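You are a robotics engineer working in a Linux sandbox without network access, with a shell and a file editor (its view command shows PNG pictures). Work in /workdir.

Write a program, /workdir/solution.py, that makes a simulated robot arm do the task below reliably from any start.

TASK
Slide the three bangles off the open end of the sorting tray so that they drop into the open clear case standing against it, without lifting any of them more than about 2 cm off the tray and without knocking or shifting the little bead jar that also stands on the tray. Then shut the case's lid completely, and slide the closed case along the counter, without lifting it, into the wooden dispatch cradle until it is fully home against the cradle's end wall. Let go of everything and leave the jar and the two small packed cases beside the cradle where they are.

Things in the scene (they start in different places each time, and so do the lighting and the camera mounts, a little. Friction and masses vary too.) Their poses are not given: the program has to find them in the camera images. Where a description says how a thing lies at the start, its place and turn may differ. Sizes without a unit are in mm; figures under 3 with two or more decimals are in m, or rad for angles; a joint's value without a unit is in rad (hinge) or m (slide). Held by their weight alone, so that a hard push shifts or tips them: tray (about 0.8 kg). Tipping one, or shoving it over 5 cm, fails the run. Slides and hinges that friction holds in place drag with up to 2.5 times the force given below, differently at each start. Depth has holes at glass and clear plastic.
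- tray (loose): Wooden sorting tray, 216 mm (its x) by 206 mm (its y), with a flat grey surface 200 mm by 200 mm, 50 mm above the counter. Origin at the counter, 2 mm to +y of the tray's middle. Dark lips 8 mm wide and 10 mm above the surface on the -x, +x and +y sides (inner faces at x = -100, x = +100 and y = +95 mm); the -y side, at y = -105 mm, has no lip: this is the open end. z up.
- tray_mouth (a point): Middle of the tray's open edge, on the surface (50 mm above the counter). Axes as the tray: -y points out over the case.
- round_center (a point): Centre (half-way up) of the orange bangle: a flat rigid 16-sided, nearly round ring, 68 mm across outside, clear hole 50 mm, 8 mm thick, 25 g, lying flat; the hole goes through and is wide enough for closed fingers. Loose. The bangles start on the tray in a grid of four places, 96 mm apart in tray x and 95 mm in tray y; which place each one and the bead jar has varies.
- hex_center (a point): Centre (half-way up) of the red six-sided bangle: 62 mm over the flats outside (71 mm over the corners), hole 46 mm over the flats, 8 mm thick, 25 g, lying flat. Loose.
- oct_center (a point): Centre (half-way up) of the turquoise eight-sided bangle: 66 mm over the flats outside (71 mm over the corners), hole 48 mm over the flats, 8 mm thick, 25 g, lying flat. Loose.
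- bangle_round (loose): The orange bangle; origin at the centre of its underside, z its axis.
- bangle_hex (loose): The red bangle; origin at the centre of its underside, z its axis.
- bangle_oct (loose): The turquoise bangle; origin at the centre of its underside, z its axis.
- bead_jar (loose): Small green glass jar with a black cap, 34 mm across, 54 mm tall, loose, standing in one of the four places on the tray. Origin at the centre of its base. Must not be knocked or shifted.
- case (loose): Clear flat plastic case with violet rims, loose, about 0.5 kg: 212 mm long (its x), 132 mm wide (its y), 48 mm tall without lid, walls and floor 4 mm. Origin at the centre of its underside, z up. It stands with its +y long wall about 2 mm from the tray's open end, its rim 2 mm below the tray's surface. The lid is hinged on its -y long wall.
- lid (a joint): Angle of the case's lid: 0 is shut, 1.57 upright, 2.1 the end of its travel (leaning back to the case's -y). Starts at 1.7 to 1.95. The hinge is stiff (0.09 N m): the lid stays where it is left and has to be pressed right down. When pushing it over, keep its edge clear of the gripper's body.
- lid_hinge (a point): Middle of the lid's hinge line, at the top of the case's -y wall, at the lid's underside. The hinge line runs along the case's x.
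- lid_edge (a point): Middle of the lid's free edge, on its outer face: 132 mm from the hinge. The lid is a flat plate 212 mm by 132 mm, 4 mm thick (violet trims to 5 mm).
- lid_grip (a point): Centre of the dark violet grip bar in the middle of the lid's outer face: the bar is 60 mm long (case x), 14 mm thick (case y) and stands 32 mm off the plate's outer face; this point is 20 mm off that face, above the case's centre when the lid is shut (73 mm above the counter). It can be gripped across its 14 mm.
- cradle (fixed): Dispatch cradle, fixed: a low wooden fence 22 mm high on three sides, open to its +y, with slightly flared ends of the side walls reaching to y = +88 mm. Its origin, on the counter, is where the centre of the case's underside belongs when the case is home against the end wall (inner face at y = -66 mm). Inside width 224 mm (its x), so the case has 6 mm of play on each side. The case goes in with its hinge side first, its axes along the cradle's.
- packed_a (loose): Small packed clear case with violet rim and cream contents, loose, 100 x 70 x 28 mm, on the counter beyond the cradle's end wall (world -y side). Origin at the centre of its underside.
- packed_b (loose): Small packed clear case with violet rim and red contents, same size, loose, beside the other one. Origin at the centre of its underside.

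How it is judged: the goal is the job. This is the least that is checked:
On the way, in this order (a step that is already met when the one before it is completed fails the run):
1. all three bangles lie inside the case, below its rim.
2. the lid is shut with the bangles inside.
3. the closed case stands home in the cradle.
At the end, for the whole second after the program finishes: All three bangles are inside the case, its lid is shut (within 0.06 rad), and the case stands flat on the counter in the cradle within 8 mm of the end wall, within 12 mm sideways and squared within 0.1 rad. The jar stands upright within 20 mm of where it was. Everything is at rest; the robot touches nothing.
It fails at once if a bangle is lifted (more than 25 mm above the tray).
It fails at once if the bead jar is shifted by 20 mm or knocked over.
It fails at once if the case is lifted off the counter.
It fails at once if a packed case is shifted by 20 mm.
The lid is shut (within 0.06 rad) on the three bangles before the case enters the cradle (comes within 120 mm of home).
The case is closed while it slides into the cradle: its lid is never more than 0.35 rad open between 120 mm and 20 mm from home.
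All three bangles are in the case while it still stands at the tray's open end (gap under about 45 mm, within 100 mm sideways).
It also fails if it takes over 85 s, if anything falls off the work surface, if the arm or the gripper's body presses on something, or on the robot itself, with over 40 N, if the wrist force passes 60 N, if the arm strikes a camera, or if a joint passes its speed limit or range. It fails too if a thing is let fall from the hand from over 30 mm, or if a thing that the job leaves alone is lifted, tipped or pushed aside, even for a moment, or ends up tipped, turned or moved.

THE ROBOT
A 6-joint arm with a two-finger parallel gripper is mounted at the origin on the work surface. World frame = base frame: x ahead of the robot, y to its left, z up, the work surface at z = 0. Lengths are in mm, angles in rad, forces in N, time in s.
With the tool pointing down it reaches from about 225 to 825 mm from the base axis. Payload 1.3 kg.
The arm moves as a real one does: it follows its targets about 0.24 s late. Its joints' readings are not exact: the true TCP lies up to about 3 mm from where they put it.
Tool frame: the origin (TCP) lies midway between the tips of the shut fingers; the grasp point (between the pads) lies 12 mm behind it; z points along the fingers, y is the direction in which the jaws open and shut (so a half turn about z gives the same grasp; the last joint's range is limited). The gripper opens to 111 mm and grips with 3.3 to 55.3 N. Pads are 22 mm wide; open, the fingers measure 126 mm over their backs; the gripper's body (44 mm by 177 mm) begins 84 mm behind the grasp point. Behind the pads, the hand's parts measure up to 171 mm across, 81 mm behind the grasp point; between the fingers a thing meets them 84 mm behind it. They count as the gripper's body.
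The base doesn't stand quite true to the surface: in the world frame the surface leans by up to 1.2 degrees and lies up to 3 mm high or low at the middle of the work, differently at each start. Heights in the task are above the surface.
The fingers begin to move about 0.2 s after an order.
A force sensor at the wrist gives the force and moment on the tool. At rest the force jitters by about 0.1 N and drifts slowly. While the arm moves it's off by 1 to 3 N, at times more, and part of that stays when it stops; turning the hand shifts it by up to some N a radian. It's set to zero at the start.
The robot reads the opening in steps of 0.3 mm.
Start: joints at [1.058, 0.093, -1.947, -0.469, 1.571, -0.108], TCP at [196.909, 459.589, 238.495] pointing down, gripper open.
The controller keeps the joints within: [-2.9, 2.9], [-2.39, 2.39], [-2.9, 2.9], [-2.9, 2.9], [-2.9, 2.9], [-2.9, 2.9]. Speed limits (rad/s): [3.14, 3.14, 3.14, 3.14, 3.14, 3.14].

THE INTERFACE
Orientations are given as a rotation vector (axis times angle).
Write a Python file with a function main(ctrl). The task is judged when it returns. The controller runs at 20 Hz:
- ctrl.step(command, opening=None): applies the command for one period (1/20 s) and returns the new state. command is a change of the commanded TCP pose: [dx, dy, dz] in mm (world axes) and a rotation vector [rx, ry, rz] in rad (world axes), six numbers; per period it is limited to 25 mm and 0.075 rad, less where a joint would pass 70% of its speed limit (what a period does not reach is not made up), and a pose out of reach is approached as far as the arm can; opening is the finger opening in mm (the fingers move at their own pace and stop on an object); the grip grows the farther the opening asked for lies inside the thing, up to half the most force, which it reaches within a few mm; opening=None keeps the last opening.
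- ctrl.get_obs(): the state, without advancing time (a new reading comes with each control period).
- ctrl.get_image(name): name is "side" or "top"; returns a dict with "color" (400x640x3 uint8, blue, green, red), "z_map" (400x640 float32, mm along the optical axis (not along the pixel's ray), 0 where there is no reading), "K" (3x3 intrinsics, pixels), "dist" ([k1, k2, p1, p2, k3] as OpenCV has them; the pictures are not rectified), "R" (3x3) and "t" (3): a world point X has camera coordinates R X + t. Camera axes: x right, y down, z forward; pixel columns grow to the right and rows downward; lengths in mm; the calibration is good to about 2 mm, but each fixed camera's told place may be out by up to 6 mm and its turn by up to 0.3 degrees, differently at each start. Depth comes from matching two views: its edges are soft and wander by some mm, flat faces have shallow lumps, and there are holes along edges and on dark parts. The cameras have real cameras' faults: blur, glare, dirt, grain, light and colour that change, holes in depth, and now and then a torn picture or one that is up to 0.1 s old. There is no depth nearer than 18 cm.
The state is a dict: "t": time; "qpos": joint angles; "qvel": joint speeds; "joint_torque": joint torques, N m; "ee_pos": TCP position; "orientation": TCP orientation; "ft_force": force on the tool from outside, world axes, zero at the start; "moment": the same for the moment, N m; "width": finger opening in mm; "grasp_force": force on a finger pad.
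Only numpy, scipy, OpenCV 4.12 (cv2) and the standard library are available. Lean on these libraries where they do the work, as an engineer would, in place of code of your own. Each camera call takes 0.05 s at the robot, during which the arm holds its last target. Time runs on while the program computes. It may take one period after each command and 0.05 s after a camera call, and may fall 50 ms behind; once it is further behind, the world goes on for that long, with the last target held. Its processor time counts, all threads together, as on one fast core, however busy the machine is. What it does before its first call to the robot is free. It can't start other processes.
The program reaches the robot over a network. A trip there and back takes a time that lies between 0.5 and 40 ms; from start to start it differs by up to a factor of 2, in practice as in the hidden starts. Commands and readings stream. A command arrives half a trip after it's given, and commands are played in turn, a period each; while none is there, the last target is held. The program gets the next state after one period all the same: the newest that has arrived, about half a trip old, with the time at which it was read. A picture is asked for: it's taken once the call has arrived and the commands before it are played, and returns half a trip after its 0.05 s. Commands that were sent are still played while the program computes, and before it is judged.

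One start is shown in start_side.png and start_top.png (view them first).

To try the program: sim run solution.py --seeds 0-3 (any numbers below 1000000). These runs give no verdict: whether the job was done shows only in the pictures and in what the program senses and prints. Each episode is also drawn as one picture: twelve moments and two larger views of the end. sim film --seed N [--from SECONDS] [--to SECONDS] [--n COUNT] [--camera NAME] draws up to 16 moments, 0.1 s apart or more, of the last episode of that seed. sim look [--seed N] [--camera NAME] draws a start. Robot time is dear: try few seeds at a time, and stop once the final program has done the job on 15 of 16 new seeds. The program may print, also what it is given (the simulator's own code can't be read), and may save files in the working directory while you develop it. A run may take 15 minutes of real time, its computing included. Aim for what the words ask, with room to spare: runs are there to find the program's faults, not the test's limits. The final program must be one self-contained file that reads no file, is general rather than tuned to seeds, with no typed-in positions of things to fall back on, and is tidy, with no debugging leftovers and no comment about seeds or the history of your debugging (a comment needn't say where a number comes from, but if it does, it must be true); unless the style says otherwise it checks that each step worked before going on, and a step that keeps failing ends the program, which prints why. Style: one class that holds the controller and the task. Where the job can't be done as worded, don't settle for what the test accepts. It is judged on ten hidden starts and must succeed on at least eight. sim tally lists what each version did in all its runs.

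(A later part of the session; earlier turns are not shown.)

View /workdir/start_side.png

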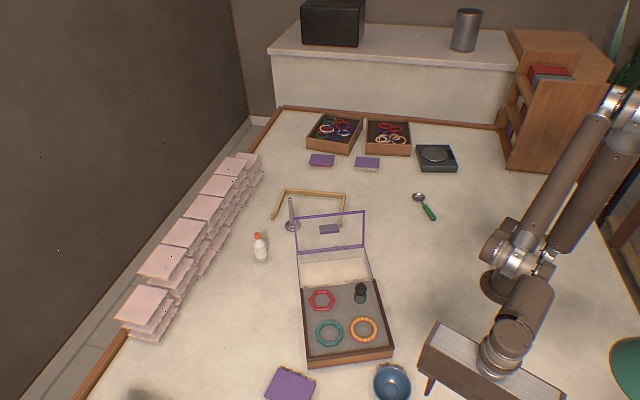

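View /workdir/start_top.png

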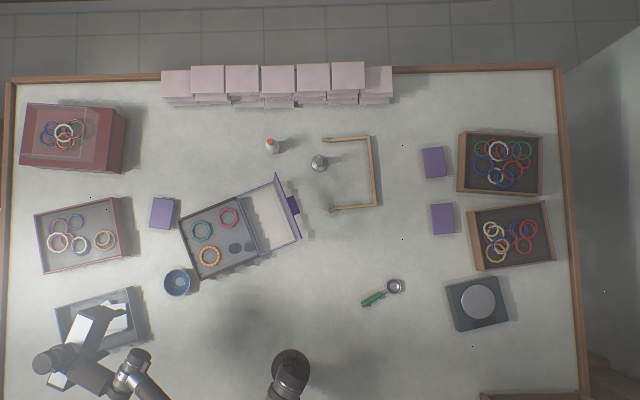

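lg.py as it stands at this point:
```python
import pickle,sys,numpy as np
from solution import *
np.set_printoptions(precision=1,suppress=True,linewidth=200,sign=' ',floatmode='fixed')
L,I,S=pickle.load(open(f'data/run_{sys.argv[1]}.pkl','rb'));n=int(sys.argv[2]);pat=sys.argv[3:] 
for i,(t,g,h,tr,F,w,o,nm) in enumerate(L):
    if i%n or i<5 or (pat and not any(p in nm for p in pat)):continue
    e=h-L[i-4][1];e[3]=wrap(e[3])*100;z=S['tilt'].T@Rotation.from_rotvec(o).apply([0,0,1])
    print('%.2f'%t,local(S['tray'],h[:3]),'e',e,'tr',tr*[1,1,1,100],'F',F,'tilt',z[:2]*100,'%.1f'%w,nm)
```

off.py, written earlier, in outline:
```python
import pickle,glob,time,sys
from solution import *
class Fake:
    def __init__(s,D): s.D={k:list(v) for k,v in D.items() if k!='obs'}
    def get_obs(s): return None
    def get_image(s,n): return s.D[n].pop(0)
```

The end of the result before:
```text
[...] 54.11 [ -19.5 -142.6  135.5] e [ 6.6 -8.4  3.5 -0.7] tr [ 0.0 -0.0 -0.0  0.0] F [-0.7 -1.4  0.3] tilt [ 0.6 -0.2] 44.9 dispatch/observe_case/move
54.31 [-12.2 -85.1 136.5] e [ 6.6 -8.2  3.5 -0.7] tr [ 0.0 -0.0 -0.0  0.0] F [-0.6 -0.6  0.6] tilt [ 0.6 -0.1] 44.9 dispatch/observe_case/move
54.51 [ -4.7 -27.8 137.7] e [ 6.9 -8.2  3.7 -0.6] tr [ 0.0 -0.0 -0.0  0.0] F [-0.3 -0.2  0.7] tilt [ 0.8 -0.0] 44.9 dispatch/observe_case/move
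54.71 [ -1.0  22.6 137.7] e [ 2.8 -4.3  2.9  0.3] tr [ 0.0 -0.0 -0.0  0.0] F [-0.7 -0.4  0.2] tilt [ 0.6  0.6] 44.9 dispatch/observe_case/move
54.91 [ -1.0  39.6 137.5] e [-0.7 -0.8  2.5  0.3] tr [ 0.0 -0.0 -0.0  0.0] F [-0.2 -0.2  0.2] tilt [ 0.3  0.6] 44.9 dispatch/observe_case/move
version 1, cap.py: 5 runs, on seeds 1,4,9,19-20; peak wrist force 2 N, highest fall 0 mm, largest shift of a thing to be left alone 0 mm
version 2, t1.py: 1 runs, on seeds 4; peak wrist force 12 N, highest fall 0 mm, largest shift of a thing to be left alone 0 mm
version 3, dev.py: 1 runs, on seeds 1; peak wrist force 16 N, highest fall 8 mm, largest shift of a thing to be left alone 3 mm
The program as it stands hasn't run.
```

```bash
cd /workdir; python3 lg.py 439_196 3 shut_lid | cut -c1-170; cat > im.py <<'E'
from off import *
L,I,S=pickle.load(open(f'data/run_{sys.argv[1]}.pkl','rb'))
p=BanglePacker(Fake({n:[im for k,m,im in I if m==n] for n in('top','side')}))
ims=[]
for k,n,im in I[::3]:
    v=p.look(n)
    if n=='top':
        tr=fit_tray(v,S['tray'])[0];print(k,L[min(k,len(L)-1)][0],'tray',local(S['tray'],tr[:2]),(tr[2]-S['tray'][2])*100,'jar',find_jar(v,S['tray']))
    P=place(S['tray'],grid((-150,150,-330,130),1,20))[::-1,::-1]
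    ims.append(np.dstack([sample(v,im['color'][...,c],P) for c in range(3)]))
    if n=='top' and k>300 and len(ims)<5: ims.append(cv2.applyColorMap(np.clip(sample(v,v.height,P)*4,0,255).astype('u1'),cv2.COLORMAP_TURBO))
while len(ims)%3: ims.append(ims[0]*0)
cv2.imwrite('z.png',np.vstack([np.hstack(ims[i:i+3]) for i in range(0,len(ims),3)]))
E
python3 im.py 439_196; sim film --seed 1 --from 23.2 --to 24.7 --n 16 --camera top
```

View /workdir/z.png

```text
27.18 [   0.0   19.6  145.0] e [ 0.2 -0.4  0.0 -0.1] tr [ 0.0 -0.0  0.0  0.0] F [ 0.6  0.6  0.1] tilt [-0.0  0.0] 0.3 shut_lid/move
27.32 [ -3.0  20.0 146.4] e [-2.7 -1.4 -0.7 -0.1] tr [ 0.0 -0.0  0.0  0.0] F [ 0.5  0.6 -0.4] tilt [-0.7 -0.2] 0.3 shut_lid/move
27.48 [ -3.3  19.9 161.1] e [-2.9 -1.6 -4.9  0.1] tr [ 0.0 -0.0  0.0  0.0] F [ 0.1  1.1 -0.2] tilt [-0.8 -0.3] 0.3 shut_lid/move
27.62 [ -1.9  11.3 182.5] e [-3.3  2.2 -9.2  0.5] tr [ 0.0 -0.0  0.0  0.0] F [ 0.4  1.3  0.5] tilt [-0.7  0.4] 0.3 shut_lid/move
27.77 [ -0.7 -15.4 196.3] e [-4.5  6.4 -8.6  0.6] tr [ 0.0 -0.0  0.0  0.0] F [-0.3  1.0  0.5] tilt [-0.6  0.4] 0.3 shut_lid/move
27.93 [  0.1 -53.7 203.9] e [-6.8 11.6 -1.1  0.5] tr [ 0.0 -0.0  0.0  0.0] F [-0.4  0.6  1.1] tilt [ 0.0  0.5] 0.3 shut_lid/move
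28.07 [  1.0 -96.1 206.3] e [-7.2 13.3  1.3  0.5] tr [ 0.0 -0.0  0.0  0.0] F [ 0.7  0.9  0.0] tilt [ 0.2  0.5] 0.3 shut_lid/move
28.23 [   2.0 -139.7  206.9] e [-7.0 14.1  1.9  0.5] tr [ 0.0 -0.0  0.0  0.0] F [ 0.8  1.1  0.7] tilt [ 0.3  0.5] 0.3 shut_lid/move
28.38 [   2.9 -183.5  207.2] e [-6.8 14.5  2.2  0.4] tr [ 0.0 -0.0  0.0  0.0] F [ 0.2  0.3 -0.2] tilt [ 0.3  0.5] 0.3 shut_lid/move
28.52 [   3.8 -227.6  207.2] e [-6.5 14.7  2.2  0.4] tr [ 0.0 -0.0  0.0  0.0] F [ 0.9  0.3  1.0] tilt [ 0.3  0.2] 0.3 shut_lid/move
28.68 [   1.2 -268.9  200.9] e [-8.0 11.3  1.1 -0.1] tr [ 0.0 -0.0  0.0  0.0] F [ 0.5  0.4  0.6] tilt [ 0.0 -0.6] 0.3 shut_lid/move
28.82 [  -0.4 -293.8  183.3] e [-7.8  6.6  5.0 -0.5] tr [ 0.0 -0.0  0.0  0.0] F [ 0.3  1.1 -0.0] tilt [-0.3 -0.5] 0.3 shut_lid/move
28.98 [   2.1 -305.5  168.8] e [-1.7  0.1 12.5 -0.5] tr [ 0.0 -0.0  0.0  0.0] F [ 0.7  0.7  0.8] tilt [ 0.6 -0.7] 0.3 shut_lid/move
29.12 [   2.7 -306.8  156.9] e [-0.7 -0.8  6.9 -0.2] tr [ 0.0 -0.0  0.0  0.0] F [ 0.4  0.8 -0.3] tilt [ 0.2 -0.4] 0.3 shut_lid/move
29.27 [   3.3 -306.7  152.7] e [-0.2 -0.5  2.7 -0.1] tr [ 0.0 -0.0  0.0  0.0] F [ 0.3  0.7  0.1] tilt [ 0.2 -0.2] 0.3 shut_lid/move
29.43 [   2.2 -304.5  150.2] e [-0.5 -2.1 -0.2 -0.3] tr [ 0.0 -0.0  0.0  0.0] F [ 0.4  0.3  0.5] tilt [-0.1 -0.2] 0.3 shut_lid/move
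29.57 [   1.8 -294.9  146.2] e [-0.5 -3.0 -5.3 -0.3] tr [ 0.0 -0.0  0.0  0.0] F [ 0.7  0.5 -0.5] tilt [-1.0  0.2] 0.3 shut_lid/move
29.73 [   3.0 -284.8  149.8] e [ 0.8 -2.6 -2.8 -0.1] tr [ 0.0 -0.0  0.0  0.0] F [ 1.3  1.0 -0.8] tilt [-0.4  0.0] 0.3 shut_lid/move
29.88 [   2.9 -274.8  152.5] e [ 1.0 -3.0 -1.3 -0.1] tr [ 0.0 -0.0  0.0  0.0] F [ 0.9 -0.2 -0.4] tilt [-0.2 -0.2] 0.3 shut_lid/move
30.02 [   2.9 -264.0  154.3] e [ 0.9 -2.7 -0.5 -0.1] tr [ 0.0 -0.0  0.0  0.0] F [ 0.8 -0.7 -0.3] tilt [-0.1 -0.2] 0.3 shut_lid/move
30.18 [   2.9 -253.3  155.3] e [ 0.8 -2.3 -0.5 -0.0] tr [ 0.0 -0.0  0.0  0.0] F [ 0.3 -0.2 -0.8] tilt [-0.1 -0.1] 0.3 shut_lid/move
30.32 [   2.8 -242.9  155.5] e [ 0.9 -2.4 -0.4 -0.0] tr [ 0.0 -0.0  0.0  0.0] F [ 1.0 -0.7 -1.0] tilt [-0.1 -0.1] 0.3 shut_lid/move
30.48 [   2.9 -232.4  154.8] e [ 1.1 -2.2  0.0 -0.0] tr [ 0.0 -0.0  0.0  0.0] F [ 1.2 -0.7 -0.5] tilt [ 0.0 -0.1] 0.3 shut_lid/move
30.62 [   2.9 -222.2  153.0] e [ 1.1 -2.2  0.4 -0.0] tr [ 0.0 -0.0  0.0  0.0] F [ 0.8 -1.1 -0.2] tilt [ 0.0 -0.1] 0.3 shut_lid/move
30.77 [   2.9 -212.0  150.2] e [ 1.2 -2.1  0.7 -0.0] tr [ 0.0 -0.0  0.0  0.0] F [-0.4 -0.9 -0.1] tilt [ 0.1 -0.1] 0.3 shut_lid/move
30.93 [   2.9 -202.3  146.5] e [ 1.2 -1.9  0.9  0.0] tr [ 0.0 -0.0  0.0  0.0] F [ 0.5 -1.1  0.0] tilt [ 0.1 -0.0] 0.3 shut_lid/move
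31.07 [   2.9 -192.9  141.8] e [ 1.1 -1.8  1.3  0.0] tr [ 0.0 -0.0  0.0  0.0] F [ 0.9 -0.8 -0.3] tilt [ 0.1 -0.0] 0.3 shut_lid/move
31.23 [   3.2 -184.1  137.9] e [ 1.4 -1.5  3.1  0.0] tr [ 0.0 -0.0  0.0  0.0] F [ 1.0 -0.6  0.2] tilt [ 0.4  0.0] 0.3 shut_lid/move
31.38 [   3.5 -176.1  133.4] e [ 1.8 -1.5  5.3  0.0] tr [ 0.0 -0.0  0.0  0.0] F [ 0.2 -0.7  1.3] tilt [ 0.8  0.0] 0.3 shut_lid/move
31.52 [   3.6 -167.5  124.7] e [ 1.4 -0.3  4.0  0.1] tr [ 0.0 -0.0  0.0  0.0] F [ 0.2  0.7  1.1] tilt [ 0.5  0.3] 0.3 shut_lid/move
31.68 [   3.7 -159.9  115.4] e [ 1.2  0.6  2.7  0.1] tr [ 0.0 -0.0  0.0  0.0] F [ 0.2  0.6  0.9] tilt [ 0.3  0.6] 0.3 shut_lid/move
31.82 [   3.6 -153.3  105.9] e [ 0.8  1.3  2.0  0.1] tr [ 0.0 -0.0  0.0  0.0] F [-0.2  0.6  1.5] tilt [ 0.1  1.0] 0.3 shut_lid/move
31.98 [   3.6 -148.3   96.7] e [ 0.8  1.3  2.0  0.2] tr [ 0.0 -0.0  0.0  0.0] F [ 0.3  0.9  1.2] tilt [ 0.1  0.5] 0.3 shut_lid/move
32.12 [   3.5 -144.0   87.1] e [ 0.6  1.4  2.0  0.4] tr [ 0.0 -0.0  0.0  0.0] F [ 0.9  0.4  0.8] tilt [ 0.1  0.2] 0.3 shut_lid/move
32.27 [   3.4 -140.8   77.2] e [ 0.5  1.5  2.1  0.3] tr [ 0.0 -0.0  0.0  0.0] F [ 0.8  0.7  1.1] tilt [ 0.0  0.2] 0.3 shut_lid/move
32.42 [   2.9 -138.8   69.1] e [ 0.1  1.3  3.0  0.3] tr [ 0.0 -0.0  0.0  0.0] F [ 0.8  1.3  0.4] tilt [-0.1  0.2] 0.3 shut_lid/move
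32.58 [   2.6 -138.5   66.0] e [-0.2  1.2  1.1  0.2] tr [ 0.0 -0.2  0.0 -0.0] F [ 0.8  1.2  0.8] tilt [-0.1  0.2] 0.3 shut_lid/press_down/hold
32.73 [   2.5 -138.7   65.2] e [-0.2  1.0  0.3  0.2] tr [ 0.0 -0.3  0.0 -0.1] F [ 0.3  1.3  1.0] tilt [-0.0  0.1] 0.3 shut_lid/press_down/move
32.88 [   2.4 -138.8   64.7] e [-0.2  0.9 -0.2  0.2] tr [ 0.0 -0.2  0.0 -0.0] F [-0.0  1.3  1.3] tilt [-0.0  0.0] 0.3 shut_lid/press_down/move
33.02 [   2.4 -138.9   63.2] e [-0.2  0.8  0.1  0.2] tr [ 0.0 -0.2  0.0 -0.0] F [ 0.1  1.3  1.0] tilt [-0.0  0.0] 0.3 shut_lid/press_down/move
33.17 [   2.4 -138.9   61.0] e [-0.2  0.8  0.4  0.2] tr [ 0.0 -0.1  0.0 -0.0] F [-0.0  1.1  1.1] tilt [-0.0  0.0] 0.3 shut_lid/press_down/move
33.33 [   2.4 -139.1   58.5] e [-0.2  0.6  0.4  0.1] tr [ 0.0 -0.1  0.0 -0.0] F [ 0.2  1.2  1.3] tilt [-0.0  0.0] 0.3 shut_lid/press_down/move
33.48 [   2.3 -139.5   56.0] e [-0.0  0.2  0.5  0.0] tr [ 0.0 -0.1  0.0 -0.0] F [ 0.2  1.0  0.7] tilt [-0.0  0.0] 0.3 shut_lid/press_down/move
33.62 [   2.2 -139.7   53.4] e [ 0.0 -0.0  0.5 -0.0] tr [ 0.0 -0.0  0.0 -0.0] F [ 0.0  1.4  1.1] tilt [ 0.0  0.0] 0.3 shut_lid/press_down/move
33.77 [   3.4 -140.5   52.6] e [ 1.4 -0.2  2.4 -0.6] tr [ 0.0 -0.0  0.0 -0.0] F [-2.5  1.2  7.2] tilt [ 0.5 -0.1] 0.3 shut_lid/press_down/move
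33.92 [   4.6 -141.2   52.6] e [ 2.8 -0.3  4.9 -1.1] tr [ 0.0 -0.0  0.0 -0.0] F [-2.1  1.2  9.2] tilt [ 1.0 -0.1] 0.3 shut_lid/rise/move
34.08 [   4.4 -141.2   52.7] e [ 2.6 -0.3  0.0 -1.1] tr [ 0.0 -0.0  0.0 -0.0] F [ 3.8  1.0  5.3] tilt [ 0.8 -0.1] 0.3 shut_lid/rise/move
34.23 [  -3.4 -138.4   54.0] e [-5.6 -1.4 -7.5 -0.3] tr [ 0.0 -0.0  0.0 -0.0] F [-0.8  0.3 -1.7] tilt [-1.9 -0.4] 0.3 shut_lid/rise/move
34.38 [  -2.2 -139.1   74.3] e [-4.2 -1.5 -9.4 -0.3] tr [ 0.0 -0.0  0.0 -0.0] F [ 0.1 -0.0 -0.1] tilt [-1.5 -0.4] 0.3 shut_lid/rise/move
34.52 [  -1.4 -139.5   96.8] e [ -3.4  -1.4 -13.5  -0.3] tr [ 0.0 -0.0  0.0 -0.0] F [ 0.7  0.9  0.3] tilt [-1.3 -0.4] 0.3 shut_lid/rise/move
0 0.575 tray [-0.01 -0.03] -0.10450692593089728 jar [45.09 40.33]
54 3.4417 tray [ 0.2  -0.89] -0.19229389157446874 jar [-8.52 -0.79]
520 27.075 tray [ 2.35 -3.13] -0.9119660242855043 jar [45.27 27.25]
711 37.4583 tray [ 1.96 -1.07] -0.09379855935718884 jar None
1062 54.9583 tray [1.75 1.71] -0.5447668950909645 jar [23.45 20.32]
picture: /workdir/pics/part_0_1.png
```

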